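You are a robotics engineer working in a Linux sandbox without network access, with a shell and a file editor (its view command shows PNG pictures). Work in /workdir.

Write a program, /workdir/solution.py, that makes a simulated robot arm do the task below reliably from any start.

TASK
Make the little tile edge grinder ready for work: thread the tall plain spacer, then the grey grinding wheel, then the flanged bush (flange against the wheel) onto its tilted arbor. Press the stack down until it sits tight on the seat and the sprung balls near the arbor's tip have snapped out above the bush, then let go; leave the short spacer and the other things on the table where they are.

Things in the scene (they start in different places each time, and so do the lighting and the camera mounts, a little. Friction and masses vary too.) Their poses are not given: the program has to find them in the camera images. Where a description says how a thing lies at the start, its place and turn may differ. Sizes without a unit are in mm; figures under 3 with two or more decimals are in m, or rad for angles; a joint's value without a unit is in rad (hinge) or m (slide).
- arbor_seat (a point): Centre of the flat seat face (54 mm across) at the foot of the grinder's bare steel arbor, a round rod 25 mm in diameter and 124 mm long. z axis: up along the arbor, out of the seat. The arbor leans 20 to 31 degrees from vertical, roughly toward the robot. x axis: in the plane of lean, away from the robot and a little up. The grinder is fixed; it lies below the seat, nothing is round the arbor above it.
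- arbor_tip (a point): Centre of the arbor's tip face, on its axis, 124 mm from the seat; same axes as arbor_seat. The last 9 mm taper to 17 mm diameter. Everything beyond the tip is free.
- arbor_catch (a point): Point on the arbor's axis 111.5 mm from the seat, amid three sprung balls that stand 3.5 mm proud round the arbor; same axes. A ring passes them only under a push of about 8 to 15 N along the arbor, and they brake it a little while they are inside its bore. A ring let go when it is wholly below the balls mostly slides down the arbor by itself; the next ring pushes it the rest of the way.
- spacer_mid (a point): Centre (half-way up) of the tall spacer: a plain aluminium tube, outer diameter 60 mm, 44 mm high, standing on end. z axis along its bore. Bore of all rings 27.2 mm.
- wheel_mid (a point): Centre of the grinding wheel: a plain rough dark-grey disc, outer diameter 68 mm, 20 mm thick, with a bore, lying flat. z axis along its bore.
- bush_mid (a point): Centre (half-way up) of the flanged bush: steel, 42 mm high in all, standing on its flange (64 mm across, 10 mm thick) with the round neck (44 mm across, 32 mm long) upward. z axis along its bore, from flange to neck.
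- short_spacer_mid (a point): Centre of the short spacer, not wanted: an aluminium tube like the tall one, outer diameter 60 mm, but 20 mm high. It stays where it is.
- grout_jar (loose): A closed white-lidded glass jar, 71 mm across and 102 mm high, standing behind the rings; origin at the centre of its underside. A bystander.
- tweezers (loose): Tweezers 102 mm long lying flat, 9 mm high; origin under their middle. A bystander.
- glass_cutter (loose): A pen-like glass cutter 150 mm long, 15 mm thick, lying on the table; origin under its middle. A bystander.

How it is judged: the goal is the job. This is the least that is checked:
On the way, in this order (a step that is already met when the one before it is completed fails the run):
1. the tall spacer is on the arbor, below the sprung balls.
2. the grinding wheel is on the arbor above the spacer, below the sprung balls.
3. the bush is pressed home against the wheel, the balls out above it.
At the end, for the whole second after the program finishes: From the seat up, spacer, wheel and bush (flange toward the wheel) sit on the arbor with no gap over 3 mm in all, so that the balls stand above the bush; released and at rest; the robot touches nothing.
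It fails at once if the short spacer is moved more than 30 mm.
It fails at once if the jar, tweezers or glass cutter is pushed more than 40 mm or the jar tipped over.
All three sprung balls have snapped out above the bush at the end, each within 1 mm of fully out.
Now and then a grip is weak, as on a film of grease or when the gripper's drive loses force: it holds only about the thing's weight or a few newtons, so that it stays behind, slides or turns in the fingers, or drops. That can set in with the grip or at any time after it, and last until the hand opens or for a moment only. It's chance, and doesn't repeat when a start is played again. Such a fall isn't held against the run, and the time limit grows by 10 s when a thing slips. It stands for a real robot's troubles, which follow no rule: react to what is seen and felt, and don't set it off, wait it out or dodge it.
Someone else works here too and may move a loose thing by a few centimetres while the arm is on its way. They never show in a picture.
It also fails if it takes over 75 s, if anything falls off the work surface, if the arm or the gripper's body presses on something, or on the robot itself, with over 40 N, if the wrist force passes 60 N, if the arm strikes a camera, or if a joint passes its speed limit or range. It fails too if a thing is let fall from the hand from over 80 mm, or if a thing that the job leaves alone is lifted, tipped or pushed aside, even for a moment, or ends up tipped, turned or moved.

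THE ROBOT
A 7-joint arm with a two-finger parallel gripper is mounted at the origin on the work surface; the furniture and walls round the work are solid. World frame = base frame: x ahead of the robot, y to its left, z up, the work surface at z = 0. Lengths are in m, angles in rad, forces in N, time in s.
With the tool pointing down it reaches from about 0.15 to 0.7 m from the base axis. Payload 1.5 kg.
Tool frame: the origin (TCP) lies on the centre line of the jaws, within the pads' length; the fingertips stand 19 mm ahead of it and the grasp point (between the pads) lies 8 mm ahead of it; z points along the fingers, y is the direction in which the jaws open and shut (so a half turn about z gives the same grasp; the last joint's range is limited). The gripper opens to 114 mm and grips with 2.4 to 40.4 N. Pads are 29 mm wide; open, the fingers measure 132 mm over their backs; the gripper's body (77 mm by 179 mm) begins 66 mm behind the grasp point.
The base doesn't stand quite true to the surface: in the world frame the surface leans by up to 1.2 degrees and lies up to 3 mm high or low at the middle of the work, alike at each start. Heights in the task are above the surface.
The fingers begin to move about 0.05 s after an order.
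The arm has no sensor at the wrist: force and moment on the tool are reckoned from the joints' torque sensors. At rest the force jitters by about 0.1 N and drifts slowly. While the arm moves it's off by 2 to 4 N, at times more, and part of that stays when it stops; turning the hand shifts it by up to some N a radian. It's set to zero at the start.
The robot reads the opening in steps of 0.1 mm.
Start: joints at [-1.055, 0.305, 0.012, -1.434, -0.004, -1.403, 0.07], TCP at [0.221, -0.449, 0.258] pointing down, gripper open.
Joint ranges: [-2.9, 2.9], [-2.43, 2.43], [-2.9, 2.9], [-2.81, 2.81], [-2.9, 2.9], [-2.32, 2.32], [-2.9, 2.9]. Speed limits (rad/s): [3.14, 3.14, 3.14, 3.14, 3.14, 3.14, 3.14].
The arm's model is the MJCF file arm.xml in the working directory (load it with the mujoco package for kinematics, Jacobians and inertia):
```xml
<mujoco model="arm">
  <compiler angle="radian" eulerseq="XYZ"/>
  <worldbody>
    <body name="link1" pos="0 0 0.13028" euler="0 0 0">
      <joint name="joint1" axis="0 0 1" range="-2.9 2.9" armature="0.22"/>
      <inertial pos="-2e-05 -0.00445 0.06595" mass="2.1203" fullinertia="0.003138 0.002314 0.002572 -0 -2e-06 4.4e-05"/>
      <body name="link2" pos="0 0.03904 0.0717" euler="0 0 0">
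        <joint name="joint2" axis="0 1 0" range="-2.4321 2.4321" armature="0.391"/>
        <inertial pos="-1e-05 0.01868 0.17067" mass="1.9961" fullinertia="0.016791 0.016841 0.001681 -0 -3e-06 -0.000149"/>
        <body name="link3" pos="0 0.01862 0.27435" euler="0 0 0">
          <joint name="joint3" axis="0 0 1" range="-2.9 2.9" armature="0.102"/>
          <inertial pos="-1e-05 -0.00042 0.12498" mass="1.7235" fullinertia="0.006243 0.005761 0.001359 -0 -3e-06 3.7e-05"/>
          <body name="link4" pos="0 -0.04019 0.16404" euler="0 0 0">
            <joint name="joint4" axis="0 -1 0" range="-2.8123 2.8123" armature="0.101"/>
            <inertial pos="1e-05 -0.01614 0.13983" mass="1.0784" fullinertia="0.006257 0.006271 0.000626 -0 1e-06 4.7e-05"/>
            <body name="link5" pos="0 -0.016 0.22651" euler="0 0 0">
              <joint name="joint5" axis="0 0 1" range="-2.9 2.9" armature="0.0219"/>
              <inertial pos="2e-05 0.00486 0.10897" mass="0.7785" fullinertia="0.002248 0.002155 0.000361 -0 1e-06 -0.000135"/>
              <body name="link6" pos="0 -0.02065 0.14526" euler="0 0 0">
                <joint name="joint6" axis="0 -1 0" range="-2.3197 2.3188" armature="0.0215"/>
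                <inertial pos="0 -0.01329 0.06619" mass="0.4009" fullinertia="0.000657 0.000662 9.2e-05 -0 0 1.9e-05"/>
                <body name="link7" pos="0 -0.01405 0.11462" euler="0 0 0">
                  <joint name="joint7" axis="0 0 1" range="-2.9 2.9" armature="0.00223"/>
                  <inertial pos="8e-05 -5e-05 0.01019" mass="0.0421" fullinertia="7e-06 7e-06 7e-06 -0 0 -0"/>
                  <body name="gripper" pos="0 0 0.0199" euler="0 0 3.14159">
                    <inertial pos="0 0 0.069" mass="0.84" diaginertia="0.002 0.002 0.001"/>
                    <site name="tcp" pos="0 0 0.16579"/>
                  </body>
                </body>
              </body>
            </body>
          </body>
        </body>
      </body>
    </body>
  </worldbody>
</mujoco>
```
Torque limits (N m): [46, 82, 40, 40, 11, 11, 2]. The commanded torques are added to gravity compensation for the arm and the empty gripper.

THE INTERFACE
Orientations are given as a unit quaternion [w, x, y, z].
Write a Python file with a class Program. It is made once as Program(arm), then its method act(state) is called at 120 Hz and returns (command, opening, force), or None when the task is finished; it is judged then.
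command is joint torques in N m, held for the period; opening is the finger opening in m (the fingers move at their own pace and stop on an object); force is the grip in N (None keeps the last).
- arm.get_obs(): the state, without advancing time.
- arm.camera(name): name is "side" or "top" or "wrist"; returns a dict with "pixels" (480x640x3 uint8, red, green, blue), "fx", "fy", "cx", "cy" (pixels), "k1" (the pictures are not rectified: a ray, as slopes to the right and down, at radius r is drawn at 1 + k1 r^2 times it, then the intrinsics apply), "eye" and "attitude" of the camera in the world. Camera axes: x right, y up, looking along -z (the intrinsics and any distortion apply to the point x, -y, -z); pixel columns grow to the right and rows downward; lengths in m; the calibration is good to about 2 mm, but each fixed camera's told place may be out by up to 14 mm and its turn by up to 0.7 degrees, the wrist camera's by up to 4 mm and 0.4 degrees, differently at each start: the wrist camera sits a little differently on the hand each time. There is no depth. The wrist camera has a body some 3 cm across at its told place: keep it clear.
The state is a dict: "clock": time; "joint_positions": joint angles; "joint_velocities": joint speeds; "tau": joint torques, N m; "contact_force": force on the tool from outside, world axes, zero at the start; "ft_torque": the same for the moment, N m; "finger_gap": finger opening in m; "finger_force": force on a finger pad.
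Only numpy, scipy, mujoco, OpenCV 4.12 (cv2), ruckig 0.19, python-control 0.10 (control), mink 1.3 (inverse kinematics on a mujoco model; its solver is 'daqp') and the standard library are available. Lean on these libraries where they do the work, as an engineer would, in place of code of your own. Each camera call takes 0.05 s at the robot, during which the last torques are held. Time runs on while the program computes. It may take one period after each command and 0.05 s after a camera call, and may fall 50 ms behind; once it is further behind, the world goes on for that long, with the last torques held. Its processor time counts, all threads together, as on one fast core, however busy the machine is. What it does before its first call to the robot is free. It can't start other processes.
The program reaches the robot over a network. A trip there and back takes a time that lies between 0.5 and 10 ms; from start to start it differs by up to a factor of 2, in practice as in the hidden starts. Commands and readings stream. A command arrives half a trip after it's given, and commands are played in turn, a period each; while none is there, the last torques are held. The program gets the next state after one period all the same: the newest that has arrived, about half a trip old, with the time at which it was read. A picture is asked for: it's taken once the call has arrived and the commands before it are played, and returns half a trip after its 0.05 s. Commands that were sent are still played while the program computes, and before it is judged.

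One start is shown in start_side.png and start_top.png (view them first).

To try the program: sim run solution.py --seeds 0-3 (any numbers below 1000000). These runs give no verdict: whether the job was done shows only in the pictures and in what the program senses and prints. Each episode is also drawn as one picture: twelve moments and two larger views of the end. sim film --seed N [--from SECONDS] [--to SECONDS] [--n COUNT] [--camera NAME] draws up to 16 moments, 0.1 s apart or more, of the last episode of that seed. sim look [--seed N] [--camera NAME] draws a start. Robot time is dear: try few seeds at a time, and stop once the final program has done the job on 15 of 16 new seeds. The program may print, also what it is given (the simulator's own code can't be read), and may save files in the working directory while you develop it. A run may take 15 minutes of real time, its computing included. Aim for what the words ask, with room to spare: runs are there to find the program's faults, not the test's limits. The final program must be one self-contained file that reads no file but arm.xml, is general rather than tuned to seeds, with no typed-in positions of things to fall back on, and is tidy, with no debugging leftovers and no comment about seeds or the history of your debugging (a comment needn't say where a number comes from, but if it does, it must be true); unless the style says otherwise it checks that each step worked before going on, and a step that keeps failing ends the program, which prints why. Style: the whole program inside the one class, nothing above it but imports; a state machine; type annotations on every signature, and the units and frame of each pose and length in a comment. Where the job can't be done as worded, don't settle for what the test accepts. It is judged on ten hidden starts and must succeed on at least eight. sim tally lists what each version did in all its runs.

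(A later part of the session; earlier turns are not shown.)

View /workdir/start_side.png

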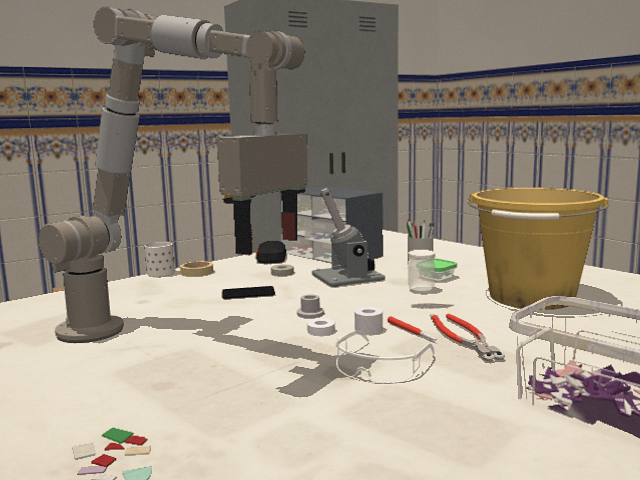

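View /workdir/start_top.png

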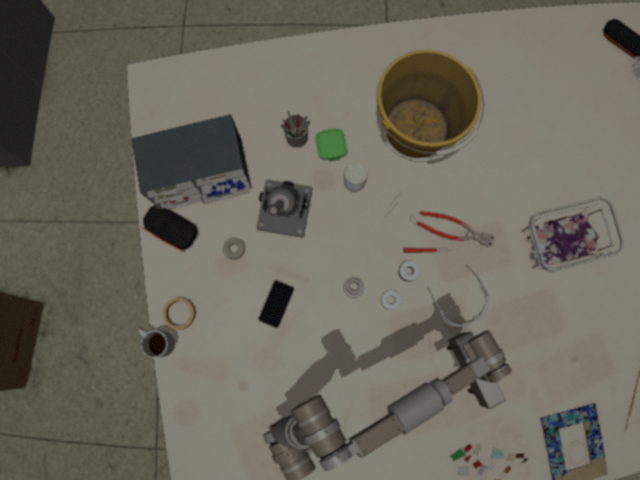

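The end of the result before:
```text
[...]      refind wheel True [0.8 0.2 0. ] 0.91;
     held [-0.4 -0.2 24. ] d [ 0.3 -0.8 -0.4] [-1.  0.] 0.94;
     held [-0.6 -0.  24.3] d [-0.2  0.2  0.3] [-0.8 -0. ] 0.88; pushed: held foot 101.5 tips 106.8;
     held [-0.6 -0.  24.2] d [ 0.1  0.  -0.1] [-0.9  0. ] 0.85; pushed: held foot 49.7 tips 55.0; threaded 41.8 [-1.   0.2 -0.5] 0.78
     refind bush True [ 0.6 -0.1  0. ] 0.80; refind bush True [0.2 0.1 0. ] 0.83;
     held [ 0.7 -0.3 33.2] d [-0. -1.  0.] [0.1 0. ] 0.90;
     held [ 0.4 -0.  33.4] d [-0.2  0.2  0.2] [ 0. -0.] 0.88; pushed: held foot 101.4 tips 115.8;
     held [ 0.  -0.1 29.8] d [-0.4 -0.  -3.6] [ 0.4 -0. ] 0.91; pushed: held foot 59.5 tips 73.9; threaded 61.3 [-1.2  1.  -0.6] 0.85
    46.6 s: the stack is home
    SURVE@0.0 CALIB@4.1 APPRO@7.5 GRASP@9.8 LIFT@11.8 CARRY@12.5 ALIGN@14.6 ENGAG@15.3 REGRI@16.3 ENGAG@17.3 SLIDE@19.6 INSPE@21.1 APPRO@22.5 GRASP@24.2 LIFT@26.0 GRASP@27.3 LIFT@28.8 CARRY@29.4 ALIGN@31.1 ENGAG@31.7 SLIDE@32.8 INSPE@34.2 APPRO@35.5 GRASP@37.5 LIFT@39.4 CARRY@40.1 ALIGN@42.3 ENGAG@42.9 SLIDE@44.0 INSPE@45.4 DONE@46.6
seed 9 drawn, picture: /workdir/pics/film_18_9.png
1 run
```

```bash
cd /workdir; python - <<'E'
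import sys;sys.path.insert(0,'dev')
from rep import *
P,L=load(12)
for a,b in ((26.2,27.3),(46.0,47.1)):
    k=(L[:,0]>a)&(L[:,0]<b);print(np.c_[L[k][:,[0,11,12,13,18]],L[k][:,[17,4]]*1e3][::6])
tile([c['pixels'][:,:,::-1] for c in P if 24<c['t']<27.6 or 44<c['t']<47.2],3)
E
sim tally
```

View /tmp/m.png

```text
[[26.21  2.33 -0.35  1.7   0.   92.03 22.4 ]
 [26.26  2.11 -1.    0.61  0.   92.03 22.19]
 [26.31  2.02 -0.88  1.17  0.   90.75 22.35]
 [26.36  1.93 -0.65  0.7   0.   86.66 22.22]
 [26.41  1.95 -1.11  0.73  0.   81.54 22.29]
 [26.46  1.96 -0.92  0.65  0.   76.03 22.26]
 [26.51  1.51 -0.71  0.69  0.32 70.53 22.28]
 [26.56  2.52 -0.48  0.51 40.01 68.1  22.24]
 [26.61  2.18 -0.47  0.78 40.   68.1  22.24]
 [26.66  2.35 -0.63  0.37 40.   68.1  22.25]
 [26.71  2.05  0.14 -3.02 40.   68.1  22.57]
 [26.76  1.97  0.17 -4.21  7.24 68.48 26.82]
 [26.81 -1.39  1.26 -2.65  5.14 65.92 35.51]
 [26.86 -1.1   0.52  0.45  0.   56.19 43.25]
 [26.91  0.92 -0.15  1.16  0.   50.82 48.3 ]
 [26.96  0.59  0.98 -0.86  0.   49.02 50.89]
 [27.01  0.37  1.7  -1.94  0.   48.38 51.33]
 [27.06  1.08  2.07 -2.13  0.   48.13 51.26]
 [27.11  1.    2.22 -2.17  0.   48.   51.31]
 [27.16  1.38  2.6  -2.19  0.   48.   51.27]]
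[[46.01 -2.36  0.74  0.59  0.   67.97 32.39]
 [46.06 -2.42  0.17 -0.8   0.   67.84 32.26]
 [46.11 -1.96 -0.06 -0.48  0.   64.9  32.32]
 [46.16 -2.12 -0.07 -0.85  0.   60.16 32.28]
 [46.21 -1.94 -0.59 -0.1   0.   54.78 32.31]
 [46.26 -2.12 -0.25 -0.21  0.   49.28 32.29]
 [46.31 -2.    0.09  2.01 33.89 43.9  32.32]
 [46.36 -2.07  0.16  0.76 40.   43.65 32.33]
 [46.41 -2.1   0.32  0.58 40.   43.65 32.32]
 [46.46 -2.22  0.05 -0.56 39.99 43.65 32.36]
 [46.51 -2.04  1.25 -4.27 22.2  42.62 33.88]
 [46.56 -1.5   0.22 -2.68 40.05 42.62 39.84]
 [46.61 -3.27  0.78 -1.8  40.   42.62 48.17]
 [46.66 -1.6   1.78 -0.78 40.   42.62 55.38]
 [46.71 -1.35  0.68 -2.63 40.   42.62 59.61]
 [46.76 -2.23  1.18 -3.53 40.   42.62 60.67]
 [46.81 -2.54  1.93 -4.27 40.   42.62 60.65]
 [46.86 -1.92  1.98 -4.37 40.   42.62 60.7 ]
 [46.91 -1.31  2.64 -3.66 40.   42.62 60.63]
 [46.96 -1.66  1.91 -4.   40.   42.62 60.74]
 [47.07 -1.71  2.42 -4.1  40.   42.62 61.16]]
version 1, dev/p0.py: 1 runs, on seeds 1; peak wrist force 2 N, highest fall 0 mm, largest shift of a thing to be left alone 1 mm
version 2, dev/p1.py: 1 runs, on seeds 1; peak wrist force 4 N, highest fall 0 mm, largest shift of a thing to be left alone 0 mm
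version 3, dev/p1.py: 1 runs, on seeds 1; peak wrist force 4 N, highest fall 0 mm, largest shift of a thing to be left alone 0 mm
version 4, dev/dbg.py: 1 runs, on seeds 1; peak wrist force 25 N, highest fall 17 mm, largest shift of a thing to be left alone 0 mm
version 5, dev/dbg.py: 4 runs, on seeds 1-4; peak wrist force 27 N, highest fall 20 mm, largest shift of a thing to be left alone 0 mm
version 6, dev/dbg.py: 4 runs, on seeds 2,4,6,11; peak wrist force 28 N, highest fall 17 mm, largest shift of a thing to be left alone 0 mm
version 7, dev/dbg.py: 1 runs, on seeds 5; peak wrist force 13 N, highest fall 34 mm, largest shift of a thing to be left alone 0 mm
version 8, dev/dbg.py: 1 runs, on seeds 6; peak wrist force 31 N, highest fall 119 mm, largest shift of a thing to be left alone 0 mm
version 9, dev/dbg.py: 1 runs, on seeds 12; peak wrist force 4 N, highest fall 48 mm, largest shift of a thing to be left alone 0 mm
version 10, dev/dbg.py: 1 runs, on seeds 6; peak wrist force 30 N, highest fall 18 mm, largest shift of a thing to be left alone 0 mm
version 11, dev/dbg.py: 1 runs, on seeds 12; peak wrist force 28 N, highest fall 197 mm, largest shift of a thing to be left alone 39 mm
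version 12, dev/dbg.py: 1 runs, on seeds 9; peak wrist force 29 N, highest fall 18 mm, largest shift of a thing to be left alone 0 mm
The program as it stands hasn't run.
```

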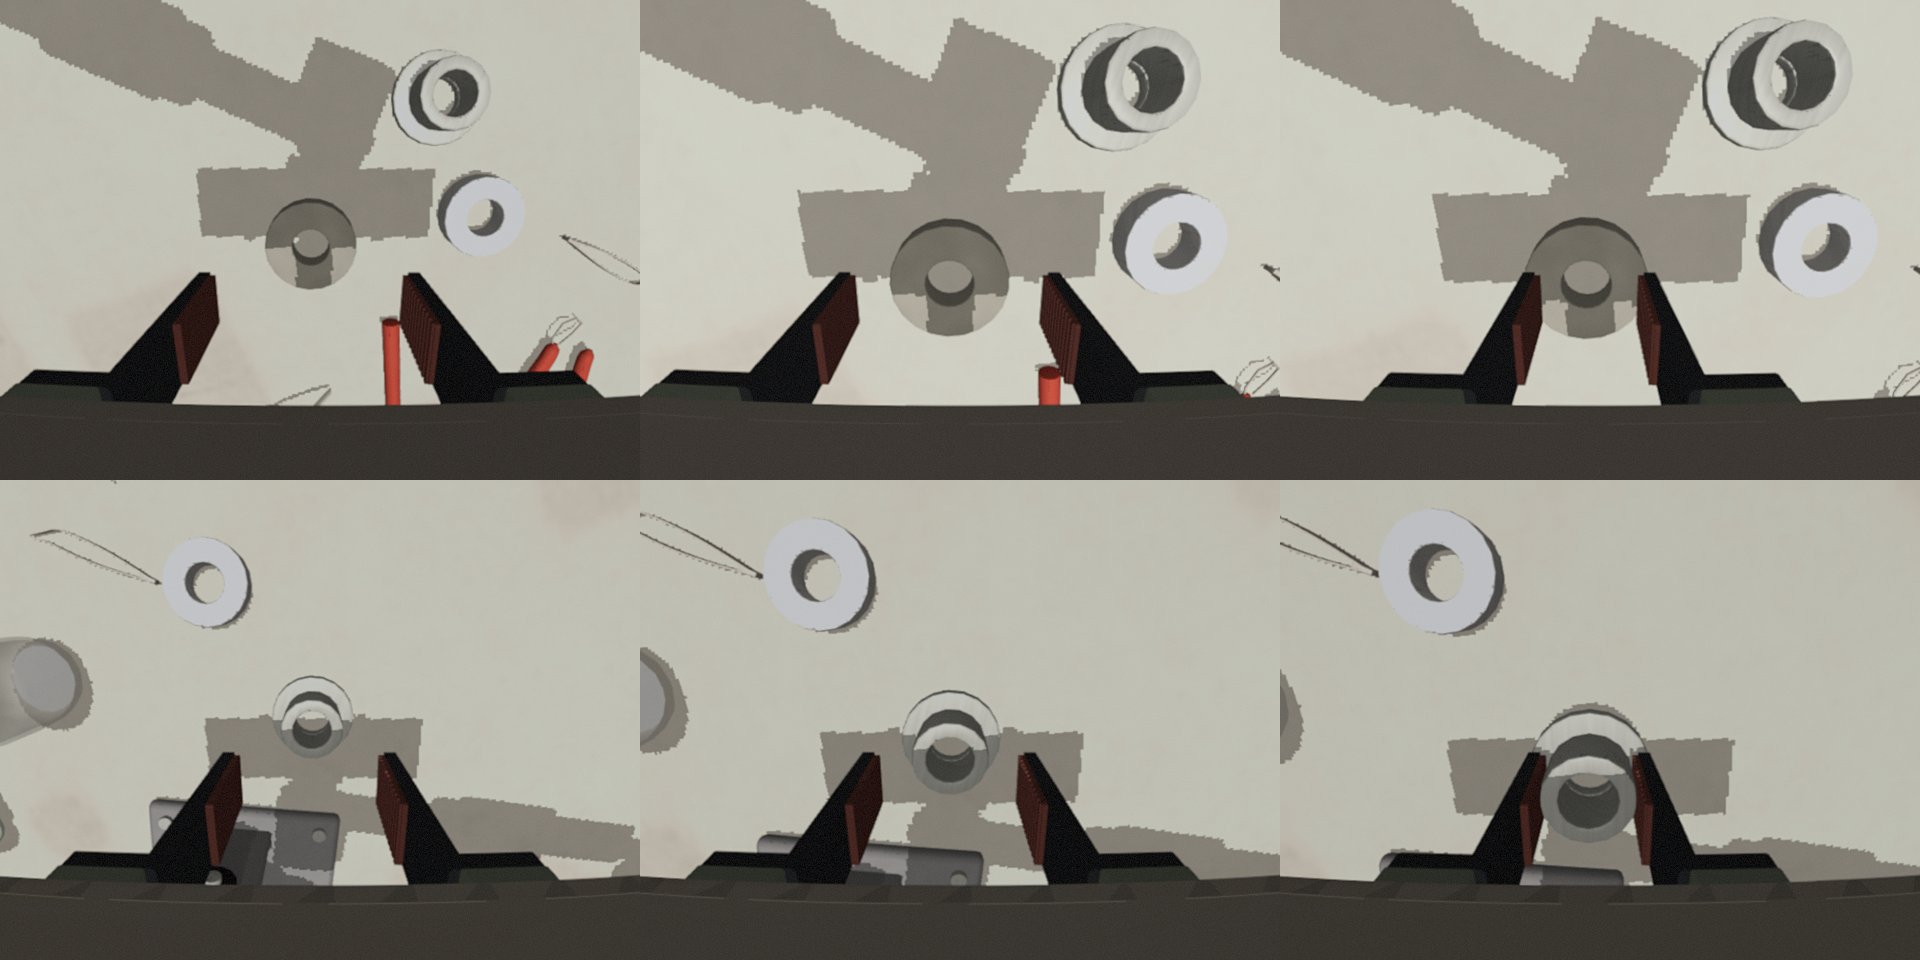

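```bash
cd /workdir; cat > dev/gr.py <<'E'
import sys;sys.path.insert(0,'dev')
from rep import *
import matplotlib; matplotlib.use('Agg'); import matplotlib.pyplot as plt
G=[]
for s in sys.argv[1:]:
    P,L=load(s);f=L[:,18];last=-9
    for i in np.where((f[1:]>30)&(f[:-1]<=30))[0]:
        if L[i,1] in(4,5) and L[i,0]-last>1.5:
            last=L[i,0];k=slice(i-5,i+420);w=min((44,60,68),key=lambda w:abs(w-L[i+3,17]*1e3));G.append((f'{s} {w} t={last:.1f}',L[k,0]-last,L[k,17]*1e3-w,f[k],(L[k,4]-L[i,4])*100))
n=-(-len(G)//6);f,a=plt.subplots(n,6,figsize=(22,2.4*n))
for x,(nm,t,g,ff,z) in zip(a.flat,G):x.plot(t,g,t,ff/10,t,z);x.set_ylim(-3.5,5);x.set_title(nm);x.grid()
plt.tight_layout();plt.savefig('/tmp/m2.png',dpi=80)
E
python dev/gr.py 1 2 3 4 5 6 9 11 12
```

View /tmp/m2.png

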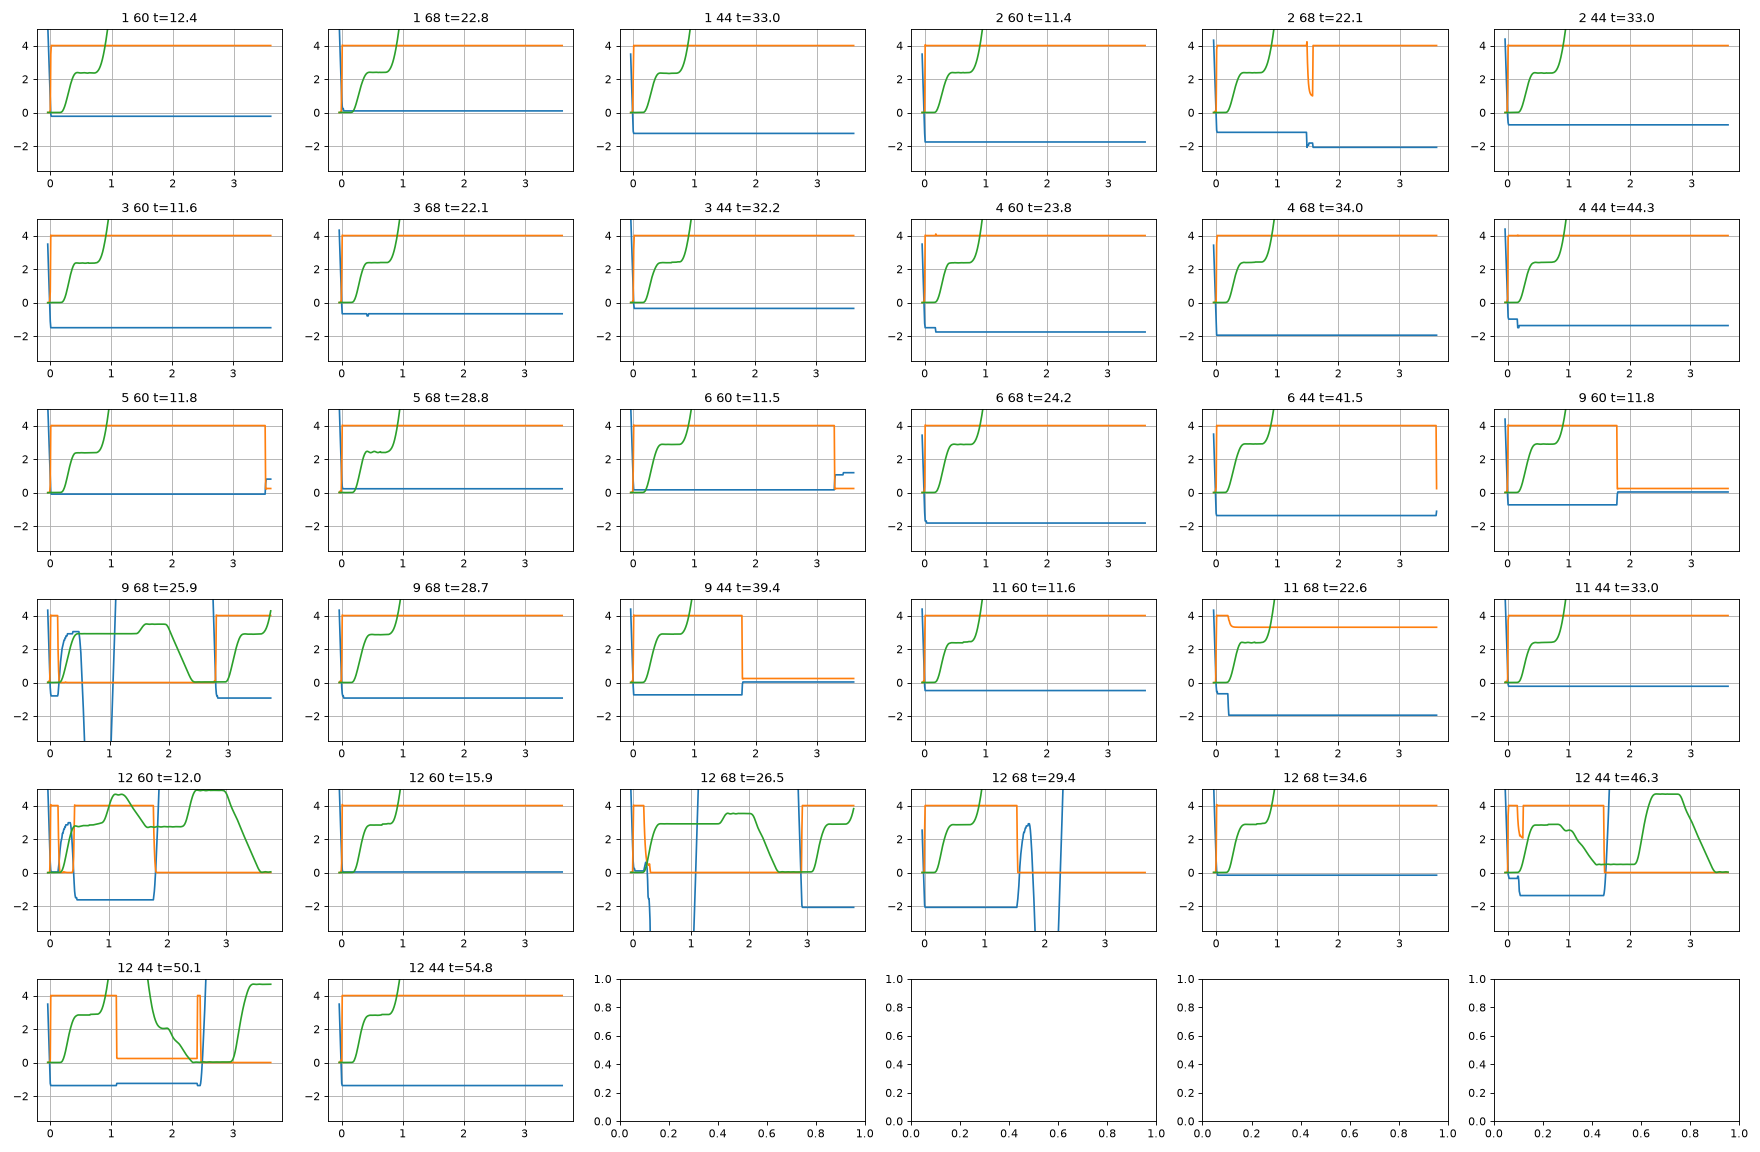

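```bash
cd /workdir; python - <<'E'
import sys;sys.path.insert(0,'dev')
from rep import *
import matplotlib; matplotlib.use('Agg'); import matplotlib.pyplot as plt
f,a=plt.subplots(4,figsize=(16,11))
for x,(s,t0) in zip(a,((11,22.5),(4,23.7),(4,44.2),(2,22))):
    P,L=load(s);k=(L[:,0]>t0)&(L[:,0]<t0+6.2);t=L[k,0];x.plot(t,L[k,18],t,L[k,13],t,(L[k,17]-L[k,17][30])*1e4,t,L[k,4]*100);x.set_ylim(-20,50);x.grid()
plt.tight_layout();plt.savefig('/tmp/m2.png',dpi=80)
E
```

View /tmp/m2.png

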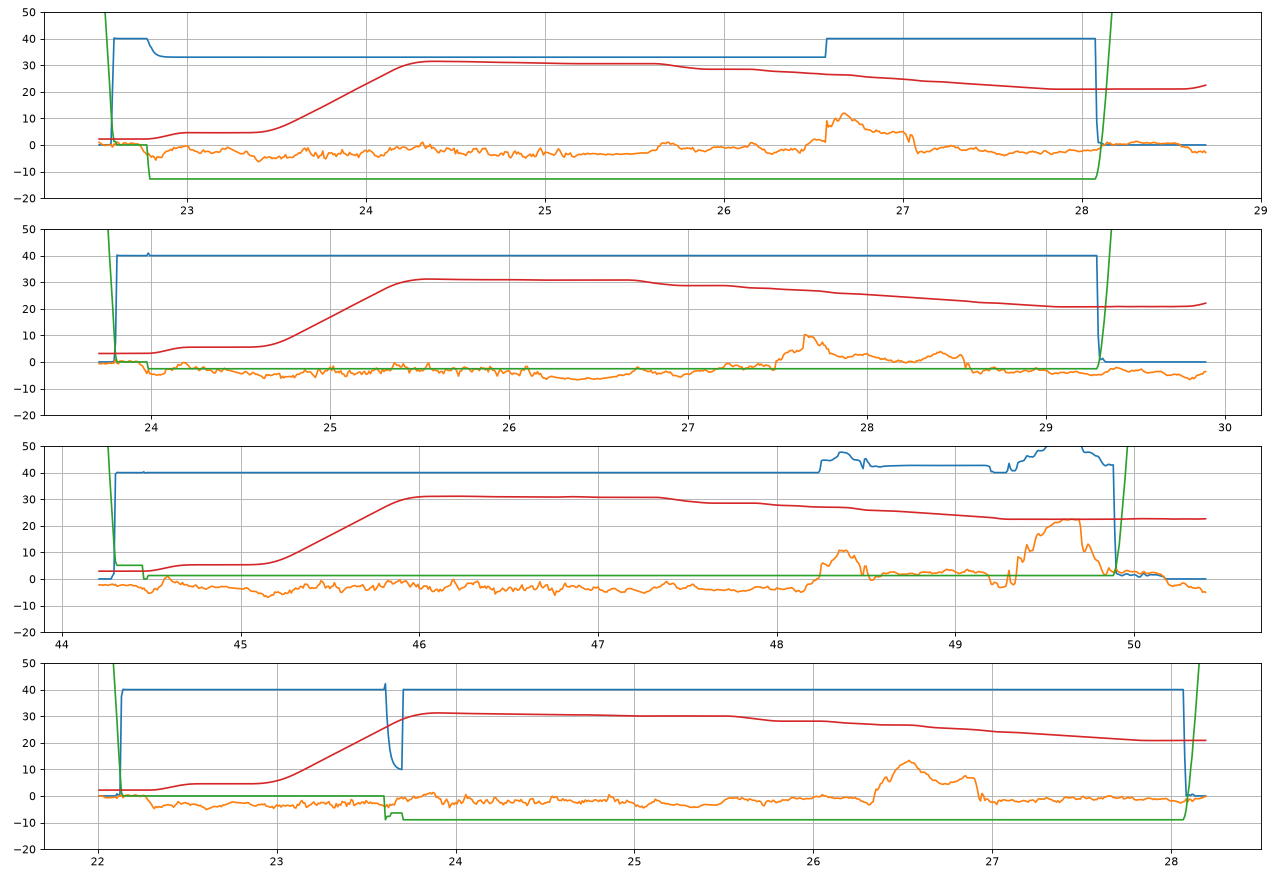

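```bash
cd /workdir; PYTHONPATH=dev:$PYTHONPATH python - <<'E'
from ed import *
import ed
between("    def _squeezing(","    def _over_ring_place",'''    def _dropped(self) -> bool:
        return not self._gripping()

    def _grip_firm(self) -> bool:
        """False once the pads' force has sagged or the ring has shifted between them."""
        shift = abs(self.sensed["finger_gap"] - self.grip_gap)  # m
        return self.sensed["finger_force"] > 0.9 * self.GRIP_FORCE and shift < 0.0003

''')
ed.s=ed.s.replace("self._squeezing()","self._grip_firm()").replace("stop=lambda: not self._gripping()","stop=self._dropped")
rep('''        self.held = self._in_tool(self.things[self.ring], self.tcp, self.tool)
''','''        self.held = self._in_tool(self.things[self.ring], self.tcp, self.tool)
        self.grip_gap = self.sensed["finger_gap"]
''')
rep('''        self.ring = self.STACK[0]
''','''        self.grip_gap = 0.0  # finger opening as the ring was gripped, m
        self.ring = self.STACK[0]  # the ring in work
''')
rep("        level = self._level(ring.foot)  # m\n","        level = self._level(ring.foot) + self.LEVEL_BIAS  # m\n")
rep('''    JAR_RADIUS =''','''    LEVEL_BIAS = 0.0025  # m by which a seated bush was measured to look too low
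    JAR_RADIUS =''')
rep('''    def _gripping(self) -> bool:
        return abs(self.sensed["finger_gap"] - self._grip_width()) < 0.005  # m

    def _dropped(self) -> bool:
        return not self._gripping()
''','''    def _hand_empty(self) -> bool:
        return abs(self.sensed["finger_gap"] - self._grip_width()) > 0.005  # m
''')
ed.s=ed.s.replace("not self._gripping()","self._hand_empty()").replace("self._gripping()","not self._hand_empty()").replace("self._dropped","self._hand_empty")
save()
E
sed -n 1,440p solution.py; awk 'length>100{print FILENAME":"FNR": "length}' solution.py; wc -l solution.py
```

```text
from collections import Counter
from collections.abc import Callable, Generator, Sequence
from enum import Enum, auto
from itertools import product
from typing import Any, NamedTuple

import cv2
import mink
import mujoco
import numpy as np
import ruckig
from numpy.typing import NDArray
from scipy.optimize import least_squares
from scipy.spatial.transform import Rotation


class Program:
    """Threads the tall spacer, the wheel and the bush onto the grinder's arbor.

    A state machine: each state is a generator that yields once per control period
    and returns the next state. Things are found by fitting their known outlines
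    to the edges in the wrist camera's pictures.

    Lengths are in m, angles in rad, forces in N and times in s. Frames:
      world: the robot's base frame.
      tool:  origin at the TCP, z along the fingers, y along the jaws, camera on +x.
      level: distance along the arbor, up from its seat.
    A "pose" is the TCP's [x, y, z, tilt_x, tilt_y, yaw] in the world (m, rad): the
    tool points down with its x axis at heading yaw, then turns by the rotation
    vector (tilt_x, tilt_y, 0).
    """

    class State(Enum):
        SURVEY = auto()
        CALIBRATE = auto()
        APPROACH = auto()
        GRASP = auto()
        LIFT = auto()
        CARRY = auto()
        ALIGN = auto()
        ENGAGE = auto()
        REGRIP = auto()
        SLIDE = auto()
        INSPECT = auto()
        PRESS = auto()
        PUT_BACK = auto()
        SEARCH = auto()
        DONE = auto()
        FAILED = auto()

    class Body(NamedTuple):
        """A round thing, in the world frame unless noted otherwise."""
        kind: str
        foot: NDArray  # centre of the underside, m
        axis: NDArray  # unit vector from the foot to the top

    class View(NamedTuple):
        """A picture and where it was taken."""
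        image: NDArray  # colours, evened out for brightness
        edges: NDArray  # see _edge_field
        clear: NDArray  # 1 where the hand does not hide the scene
        lens: NDArray  # fx, fy, cx, cy in pixels, and k1
        eye: NDArray  # told camera position, m, world
        turn: NDArray  # told camera axes (right, down, ahead), world
        tcp: NDArray  # TCP position, m, world
        tool: NDArray  # tool axes, world

    Steps = Generator[None, None, Any]  # yields once per control period

    PERIOD = 1 / 120  # s
    UP = np.array([0.0, 0.0, 1.0])  # world
    MAX_RETRIES = 3

    # Cylinders in a thing's own frame: bottom and top above the foot (m), radius (m),
    # and whether the top rim and the wall show as edges (else it only hides others).
    SHAPES = {
        "spacer": ((0.0, 0.044, 0.030, True, True),),
        "wheel": ((0.0, 0.020, 0.034, True, True),),
        "bush": ((0.0, 0.010, 0.032, True, True), (0.010, 0.042, 0.022, True, True)),
        "short spacer": ((0.0, 0.020, 0.030, True, True),),
        "arbor": ((0.0, 0.0, 0.027, True, False), (0.0, 0.104, 0.0125, False, True),
                  (0.104, 0.118, 0.015, False, False), (0.118, 0.124, 0.0089, True, False)),
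    }
    STACK = ("spacer", "wheel", "bush")
    RINGS = STACK + ("short spacer",)
    BORE_RADIUS = 0.0136  # m
    CHAMFER = 0.0004  # m by which a rim shows inside its cylinder
    HOME_LEVEL = {"spacer": 0.0, "wheel": 0.044, "bush": 0.064}  # a seated ring's foot, m
    GRIP_HEIGHT = {"spacer": 0.014, "wheel": 0.005, "bush": 0.014}  # fingertips above foot, m
    TIP_LEVEL = 0.124  # m
    BALL_LEVEL = 0.1115  # m
    LEVEL_BIAS = 0.0025  # m by which a seated bush was measured to look too low
    JAR_RADIUS = 0.0355  # m
    JAR_HEIGHT = 0.102  # m
    WORK_AREA = (np.array([0.47, 0.0]), 0.33, 0.6)  # searched: centre and half sizes, m, world
    # Look-outs: the TCP's reach (m), its heading, and its outward and leftward tilt (rad), world.
    FAR_STATIONS = ((0.42, -0.45, 0.25, 0.15), (0.42, 0.0, 0.55, 0.0), (0.42, 0.45, 0.3, -0.15))
    NEAR_STATIONS = ((0.28, -0.7, 0.0, 0.0), (0.28, 0.0, 0.0, 0.0), (0.28, 0.7, 0.0, 0.0))
    MATCH = 0.5  # least share of an outline that must lie on edges
    SURE_MATCH = 0.72  # share at which no better fit is sought
    ANY_WAY = np.diag([0.01] * 3 + [0.1] * 3)  # likely shifts (m) and turns (rad) in a fit, world

    FINGERTIP = 0.019  # m, tool z
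    PALM = -0.058  # m, tool z
    LOWEST_TCP = TIP_LEVEL + 0.007 + PALM  # level that keeps the palm off the tip, m
    FULL_OPENING = 0.114  # m
    FINGER_ROOM = 0.012  # m between each open pad and the ring
    GRIP_FORCE = 40.0  # N

    # Joint servo (N m/rad, N m s/rad) and the drives' friction (N m, N m s/rad).
    STIFFNESS = np.array([600.0, 1400, 400, 500, 50, 50, 8])
    MOTOR_DAMPING = np.array([20.0, 34, 8, 9, 1.2, 1.2, 0.08])
    LINK_DAMPING = np.array([10.0, 18, 3, 5, 0.3, 0.3, 0])
    DRY_FRICTION = np.array([0.97, 2.27, 0.86, 1.09, 0.28, 0.27, 0.06])
    VISCOUS_FRICTION = np.array([1.28, 1.5, 0.93, 1.04, 0.93, 0.93, 0.2])
    LOAD_FRICTION = 0.11  # share of a joint's load
    JOINT_SPEED = 2.0  # rad/s: a move slows down to keep every joint to this
    TORQUE_LIMIT = np.array([46.0, 82, 40, 40, 11, 11, 2])  # N m
    PLAY = np.array([0.003, 0, 0.003, 0, 0.003, 0.003, 0])  # rad, where gravity leaves it loose

    def __init__(self, arm: Any) -> None:
        cv2.setNumThreads(1)
        self.arm = arm
        self.model = mujoco.MjModel.from_xml_path("arm.xml")
        self.data = mujoco.MjData(self.model)
        self.reference = mink.Configuration(self.model)
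        self.tcp_task = mink.FrameTask("tcp", "site", position_cost=1.0, orientation_cost=0.3)
        self.elbow_task = mink.PostureTask(self.model, cost=[0, 0, 3e-3, 0, 0, 0, 0], gain=0.03)
        self.elbow_task.set_target(np.zeros(7))
        speeds = {f"joint{i + 1}": 2.5 for i in range(7)} | {"joint3": 0.1}  # rad/s
        self.limits = [mink.ConfigurationLimit(self.model), mink.VelocityLimit(self.model, speeds)]

        self.sensed: dict[str, Any] = {}
        self.tcp = np.zeros(3)  # measured TCP position, m, world
        self.tool = np.eye(3)  # measured tool axes, world
        self.force = np.zeros(3)  # smoothed outside force on the tool, N, world
        self.free_force = np.zeros(3)  # its reading just before contact, N, world
        self.link_speed = np.zeros(7)  # rad/s
        self.windup = np.zeros(7)  # motor ahead of link, rad
        self.reference_speed = np.zeros(7)  # rad/s
        self.integral = np.zeros(7)  # N m

        self.pose = np.zeros(6)  # commanded pose, m and rad, world
        self.push = np.zeros(3)  # commanded extra force, N, world
        self.yielding = False  # in contact the servo's integral is frozen
        self.parked = False  # torques stay below friction, so they are safe to hold for long
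        self.opening = self.FULL_OPENING  # m

        self.mount = np.zeros(6)  # wrist camera's shift (m) and turn (rad), camera frame
        self.table = np.zeros(3)  # the surface is z = table @ (x, y, 1), m, world
        self.things: dict[str, Program.Body] = {}  # m, world
        self.grinder_spots: list[NDArray] = []  # where the grinder may be, m, world
        self.jar: NDArray | None = None  # centre of its lid, m, world
        self.survey_views: list[Program.View] = []
        self.held: Program.Body | None = None  # m, tool frame
        self.grip_gap = 0.0  # finger opening as the ring was gripped, m
        self.ring = self.STACK[0]  # the ring in work
        self.retries: Counter[str] = Counter()
        self.state = self.State.SURVEY
        self.machine = self._run()

    def act(self, state: dict[str, Any]) -> tuple[NDArray, float, float] | None:
        self._sense(state)
        next(self.machine, None)
        if self.state in (self.State.DONE, self.State.FAILED):
            return None
        return self._servo(), self.opening, self.GRIP_FORCE

    # ---------------------------------------------------------------- state machine

    def _run(self) -> Steps:
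        states = {
            self.State.SURVEY: self._survey,
            self.State.CALIBRATE: self._calibrate,
            self.State.APPROACH: self._approach,
            self.State.GRASP: self._grasp,
            self.State.LIFT: self._lift,
            self.State.CARRY: self._carry,
            self.State.ALIGN: self._align,
            self.State.ENGAGE: self._engage,
            self.State.REGRIP: self._regrip,
            self.State.SLIDE: self._slide,
            self.State.INSPECT: self._inspect,
            self.State.PRESS: self._press,
            self.State.PUT_BACK: self._put_back,
            self.State.SEARCH: self._search,
        }
        self.reference.update(self.sensed["joint_positions"])
        self.pose = self._to_pose(self.tcp, self.tool, 0.0)
        while self.state in states:
            self.state = yield from states[self.state]()

    def _retry(self, state: State, why: str) -> State:
        """Recovers through the given state, unless this trouble keeps coming back."""
        self.retries[why] += 1
        if self.retries[why] > self.MAX_RETRIES:
            print(f"{self.sensed['clock']:.1f} s: giving up: {why}")
            return self.State.FAILED
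        print(f"{self.sensed['clock']:.1f} s: {why}; going to {state.name}")
        return state

    def _survey(self) -> Steps:
        """Finds the rings, the jar and the arbor from a safe height."""
        if not self.grinder_spots:
            self.grinder_spots = self._find_grinder((yield from self._look("top")))
        views = self.survey_views = yield from self._scan(self.FAR_STATIONS)
        found = self._find_standing(views, *self.WORK_AREA)
        yield
        found.update(self._find_arbor(views))
        self.things = found
        for kind in self.STACK + ("arbor",):
            if kind not in found:
                return self._retry(self.State.SURVEY, f"the {kind} was not found")
        self.jar = self._find_jar(views[1])
        return self.State.CALIBRATE

    def _calibrate(self) -> Steps:
        """Sees the arbor from both sides, which fixes it, the camera mount and the table."""
        views = list(self.survey_views)
        arbor = self.things["arbor"]
        tip = arbor._replace(foot=arbor.foot + self.TIP_LEVEL * arbor.axis)  # m, world
        oblique = self.Body("arbor", np.array([0.015, 0, 0.075]), self._unit([-0.3, 0, -1]))  # m, tool
        side = np.copysign(1.0, self.things[self.ring].foot[1] - arbor.foot[1])
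        for turn in (-1.2 * side, 1.2 * side):  # rad from the plane of lean
            yaw = self._heading(-arbor.axis) + turn
            yield from self._move(self._placing(oblique, tip, yaw))
            views.append((yield from self._look()))
        self.things["arbor"] = self._swing_arbor(views, tip.foot, self.TIP_LEVEL)
        fitted = self._fit(views, list(self.things.values()), reaches=(9, 5, 3, 1.5, 1.5),
                           calibrate=True)
        self.things = {body.kind: body for body in fitted}
        if min(self._match([view], self.things["arbor"]) for view in views[-2:]) < self.MATCH:
            return self._retry(self.State.SURVEY, "the views of the arbor disagree")
        feet = np.array([body.foot for body in fitted if body.kind in self.RINGS])  # m, world
        middle = feet.mean(axis=0)
        flat, rise = (feet - middle)[:, :2], (feet - middle)[:, 2]
        slope = np.linalg.solve(flat.T @ flat + 0.003 * np.eye(2), flat.T @ rise)
        self.table = np.append(slope, middle[2] - slope @ middle[:2])
        return self.State.APPROACH

    def _approach(self) -> Steps:
        """Hovers over the ring, turned so that the hand has room, and finds it afresh."""
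        ring = self.things[self.ring]
        self.opening = self._grip_width() + 2 * self.FINGER_ROOM
        view = max(self.survey_views, key=lambda view: self._match([view], ring))
        yaw = self._grasp_yaw(view)
        if self._room(yaw) < 0:
            return self._retry(self.State.SEARCH, f"the hand cannot get at the {self.ring}")
        hover = self._grasp_pose(yaw, 0.10)
        if not (yield from self._move(self._overhead(self.pose), self._overhead(hover), hover,
                                      stop=self._bumped(25.0))):
            return self._retry(self.State.SEARCH, f"bumped on the way to the {self.ring}")
        view = yield from self._look()
        if not self._refind(view):
            return self._retry(self.State.SEARCH, f"the {self.ring} is not where it was")
        if self._crowding(view, yaw) > self._crowding(view, self._grasp_yaw(view)) + 1.0:
            self.survey_views = [view]
            return self._retry(self.State.APPROACH, f"no room for the hand at the {self.ring}")
        return self.State.GRASP

    def _grasp(self) -> Steps:
        """Takes a last look from just above the ring, then goes down and grips it."""
        yaw = self.pose[5]
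        aimed = self.things[self.ring].foot  # m, world
        above = self._height() - self.GRIP_HEIGHT[self.ring] + 0.02  # m above the grasp
        if not (yield from self._move(self._grasp_pose(yaw, above), speed=0.2,
                                      stop=self._bumped(14.0))):
            return self._retry(self.State.APPROACH, f"bumped above the {self.ring}")
        if not self._refind((yield from self._look())):
            return self._retry(self.State.APPROACH, f"lost sight of the {self.ring}")
        moved = np.linalg.norm(self.things[self.ring].foot - aimed)  # m
        if moved > 0.005:
            return self._retry(self.State.APPROACH, f"the {self.ring} has moved")
        if not (yield from self._move(self._grasp_pose(yaw, 0.0), speed=0.08,
                                      stop=self._bumped(12.0))):
            return self._retry(self.State.APPROACH, f"bumped beside the {self.ring}")
        yield from self._fingers(self._grip_width() - 0.02)
        if self._hand_empty():
            yield from self._release()
            return self._retry(self.State.APPROACH, f"the fingers missed the {self.ring}")
        self.held = self._in_tool(self.things[self.ring], self.tcp, self.tool)
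        self.grip_gap = self.sensed["finger_gap"]
        return self.State.LIFT

    def _lift(self) -> Steps:
        """Lifts the ring a little and checks that it came along."""
        yield from self._move(self._grasp_pose(self.pose[5], 0.03))
        seen = self._find_held((yield from self._look()), 0.03)
        if seen is None or self._hand_empty():
            yield from self._release()
            return self._retry(self.State.GRASP, f"the {self.ring} stayed behind")
        slip = (seen.foot - self.held.foot)[2]  # m, tool z
        self.held = seen
        if slip > 0.003 or np.arccos(-seen.axis[2]) > 0.1 or not self._grip_firm():
            return self._retry(self.State.PUT_BACK, f"the grip on the {self.ring} is weak")
        return self.State.CARRY

    def _carry(self) -> Steps:
        """Brings the ring in line with the arbor, a little beyond its tip."""
        gate = self._ring_at(self.TIP_LEVEL + 0.03, self._thread_yaw())

        def trouble() -> bool:
            return self._hand_empty() or (self._over_ring_place() and not self._grip_firm())

        if (yield from self._move(self._overhead(self.pose), gate, speed=0.35, stop=trouble)):
            return self.State.ALIGN
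        if not self._hand_empty():
            return self._retry(self.State.PUT_BACK, f"the grip on the {self.ring} is weak")
        return self._retry(self.State.SEARCH, f"the {self.ring} dropped")

    def _align(self) -> Steps:
        """Measures how the ring sits in the fingers and centres its bore over the tip."""
        seen = self._find_held((yield from self._look()), 0.03)
        if self._hand_empty():
            return self._retry(self.State.INSPECT, f"the {self.ring} dropped")
        self.held = seen or self.held
        if seen is None or np.arccos(-seen.axis[2]) > 0.35:
            return self._retry(self.State.PUT_BACK, f"the {self.ring} turned in the fingers")
        if not (yield from self._move(self._ring_at(self.TIP_LEVEL + 0.004, self._thread_yaw()),
                                      speed=0.12, stop=self._hand_empty)):
            return self._retry(self.State.INSPECT, f"the {self.ring} dropped")
        return self.State.ENGAGE

    def _engage(self) -> Steps:
        """Pushes the ring just over the balls and checks that it went, and not only the fingers."""
        yield from self._push_to(self._ring_at(self.BALL_LEVEL - 0.009, self._thread_yaw()))
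        view = yield from self._look()
        seen = self._find_held(view, -0.025)
        if seen is None:
            return self._retry(self.State.INSPECT, f"lost sight of the {self.ring} at the tip")
        level = self._level(view.tcp + view.tool @ seen.foot)  # m
        if level > self.BALL_LEVEL - 0.002:
            return self._retry(self.State.REGRIP, f"the {self.ring} did not pass the balls")
        if np.linalg.norm(seen.axis - self.held.axis) > 0.04:  # rad: askew, it would jam
            self.held = seen
            yield from self._move(self._ring_at(level, self._thread_yaw()), speed=0.1)
        return self.State.SLIDE

    def _regrip(self) -> Steps:
        """Grips the ring afresh where it rests on the balls, keeping it caged meanwhile."""
        yield from self._fingers(self._grip_width() + 0.012)
        yield from self._move(self._ring_at(self.BALL_LEVEL + 0.003, self._thread_yaw()))
        yield from self._fingers(self._grip_width() - 0.02)
        if self._hand_empty():
            return self._retry(self.State.INSPECT, f"the fingers missed the {self.ring}")
        return self.State.ENGAGE

    def _slide(self) -> Steps:
        """Pushes the ring home, or as far as the palm may go toward the arbor's tip."""
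        level = max(self.HOME_LEVEL[self.ring] - 0.01, self.LOWEST_TCP - self.held.foot[2])  # m
        yield from self._push_to(self._ring_at(level, self._thread_yaw()))
        return self.State.INSPECT

    def _inspect(self) -> Steps:
        """Lets go, backs off along the arbor and sees how far down the ring is."""
        yield from self._release()
        self.opening = self.FULL_OPENING
        back = max(self.TIP_LEVEL + 0.025 + self.FINGERTIP - self._level(self.pose[:3]), 0.0)  # m
        yield from self._move(self._shifted(self.pose, back * self.things["arbor"].axis), speed=0.25)
        self.yielding = False
        ring = self._find_threaded((yield from self._look()))
        if ring is None:
            return self._retry(self.State.SEARCH, f"the {self.ring} is not on the arbor")
        level = self._level(ring.foot) + self.LEVEL_BIAS  # m
        if self.ring == self.STACK[-1]:
            if level > self.HOME_LEVEL[self.ring] + 0.002:
                return self._retry(self.State.PRESS, "the stack is not tight")
            print(f"{self.sensed['clock']:.1f} s: the stack is home")
            return self.State.DONE
        if level + self._height() > self.BALL_LEVEL - 0.008:
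            return self._retry(self.State.PRESS, f"the {self.ring} is not below the balls")
        del self.things[self.ring]
        self.ring = self.STACK[self.STACK.index(self.ring) + 1]
        return self.State.APPROACH

    def _press(self) -> Steps:
        """Pushes the ring down with the fingertips, one on each side of the arbor."""
        yaw = self._thread_yaw()
        self.opening = 0.049 if self.ring == "bush" else 0.040  # m: clears the neck or the balls
        yield from self._move(self._on_axis(self.TIP_LEVEL + self._height() + 0.008, yaw))
        yield from self._fingers(self.opening)
        face = self.HOME_LEVEL[self.ring] + self.SHAPES[self.ring][0][1]  # level at home, m
        level = max(face - 0.006, self.LOWEST_TCP - self.FINGERTIP)  # m
        yield from self._push_to(self._on_axis(level, yaw))
        return self.State.INSPECT

    def _put_back(self) -> Steps:
        """Stands a badly held ring back where it came from, for a fresh grip."""
        ring = self.things[self.ring]
        away = not self._over_ring_place()
        yaw = self._grasp_yaw(self.survey_views[-1]) if away else self.pose[5]
        place = self._placing(self.held, ring, yaw)
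        detour = [self._overhead(self.pose), self._overhead(place)] if away else []
        if not (yield from self._move(*detour, self._shifted(place, 0.02 * self.UP), speed=0.35,
                                      stop=self._hand_empty)):
            return self._retry(self.State.APPROACH, f"the {self.ring} dropped")
        yield from self._move(place, speed=0.05, stop=self._bumped(8.0))
        yield from self._release()
        return self.State.GRASP

    def _search(self) -> Steps:
        """Looks over the work area for a lost ring; failing that, it may hang on the arbor."""
        self.opening = self.FULL_OPENING
        yield from self._move(self._overhead(self.pose))
        for stations in (self.FAR_STATIONS, self.NEAR_STATIONS):
            views = yield from self._scan(stations)
            found = self._find_standing(views, *self.WORK_AREA)
            self.things.update(found)
            self.survey_views += views
            if self.ring in found:
                return self.State.APPROACH
        return self._retry(self.State.PRESS, f"the {self.ring} is not standing on the table")

    # ---------------------------------------------------------------- poses

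    @staticmethod
    def _unit(vectors: NDArray) -> NDArray:
        return vectors / np.maximum(np.linalg.norm(vectors, axis=-1, keepdims=True), 1e-12)

    @staticmethod
    def _heading(vector: NDArray) -> float:
        """Angle (rad) of a world vector about the vertical."""
        return float(np.arctan2(vector[1], vector[0]))

    @staticmethod
    def _shifted(pose: NDArray, shift: NDArray) -> NDArray:
        """The pose moved by shift (m, world)."""
        return np.concatenate([pose[:3] + shift, pose[3:]])

    @staticmethod
    def _tool_axes(pose: NDArray) -> NDArray:
        """The tool's axes (world) at a pose."""
        tilt = cv2.Rodrigues(np.array([pose[3], pose[4], 0.0]))[0]
        return tilt @ cv2.Rodrigues(np.array([0.0, 0.0, pose[5]]))[0] * [1, -1, -1]

    def _to_pose(self, tcp: NDArray, tool: NDArray, near: float) -> NDArray:
        """The pose of a TCP position (m, world) and tool axes, its yaw close to near (rad)."""
        tilt = Rotation.align_vectors(-tool[:, 2], self.UP)[0]
        yaw = np.unwrap([near, self._heading(tilt.inv().apply(tool[:, 0]))])[1]
        return np.array([*tcp, *tilt.as_rotvec()[:2], yaw])
solution.py:222: 103
solution.py:359: 101
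solution.py:517: 101
solution.py:530: 104
solution.py:542: 101
solution.py:574: 101
solution.py:608: 105
solution.py:714: 103
solution.py:732: 104
solution.py:757: 103
solution.py:764: 102
solution.py:770: 101
solution.py:773: 104
solution.py:781: 103
solution.py:804: 106
solution.py:805: 101
solution.py:835: 102
solution.py:990: 104
solution.py:1036: 104
1039 solution.py
```

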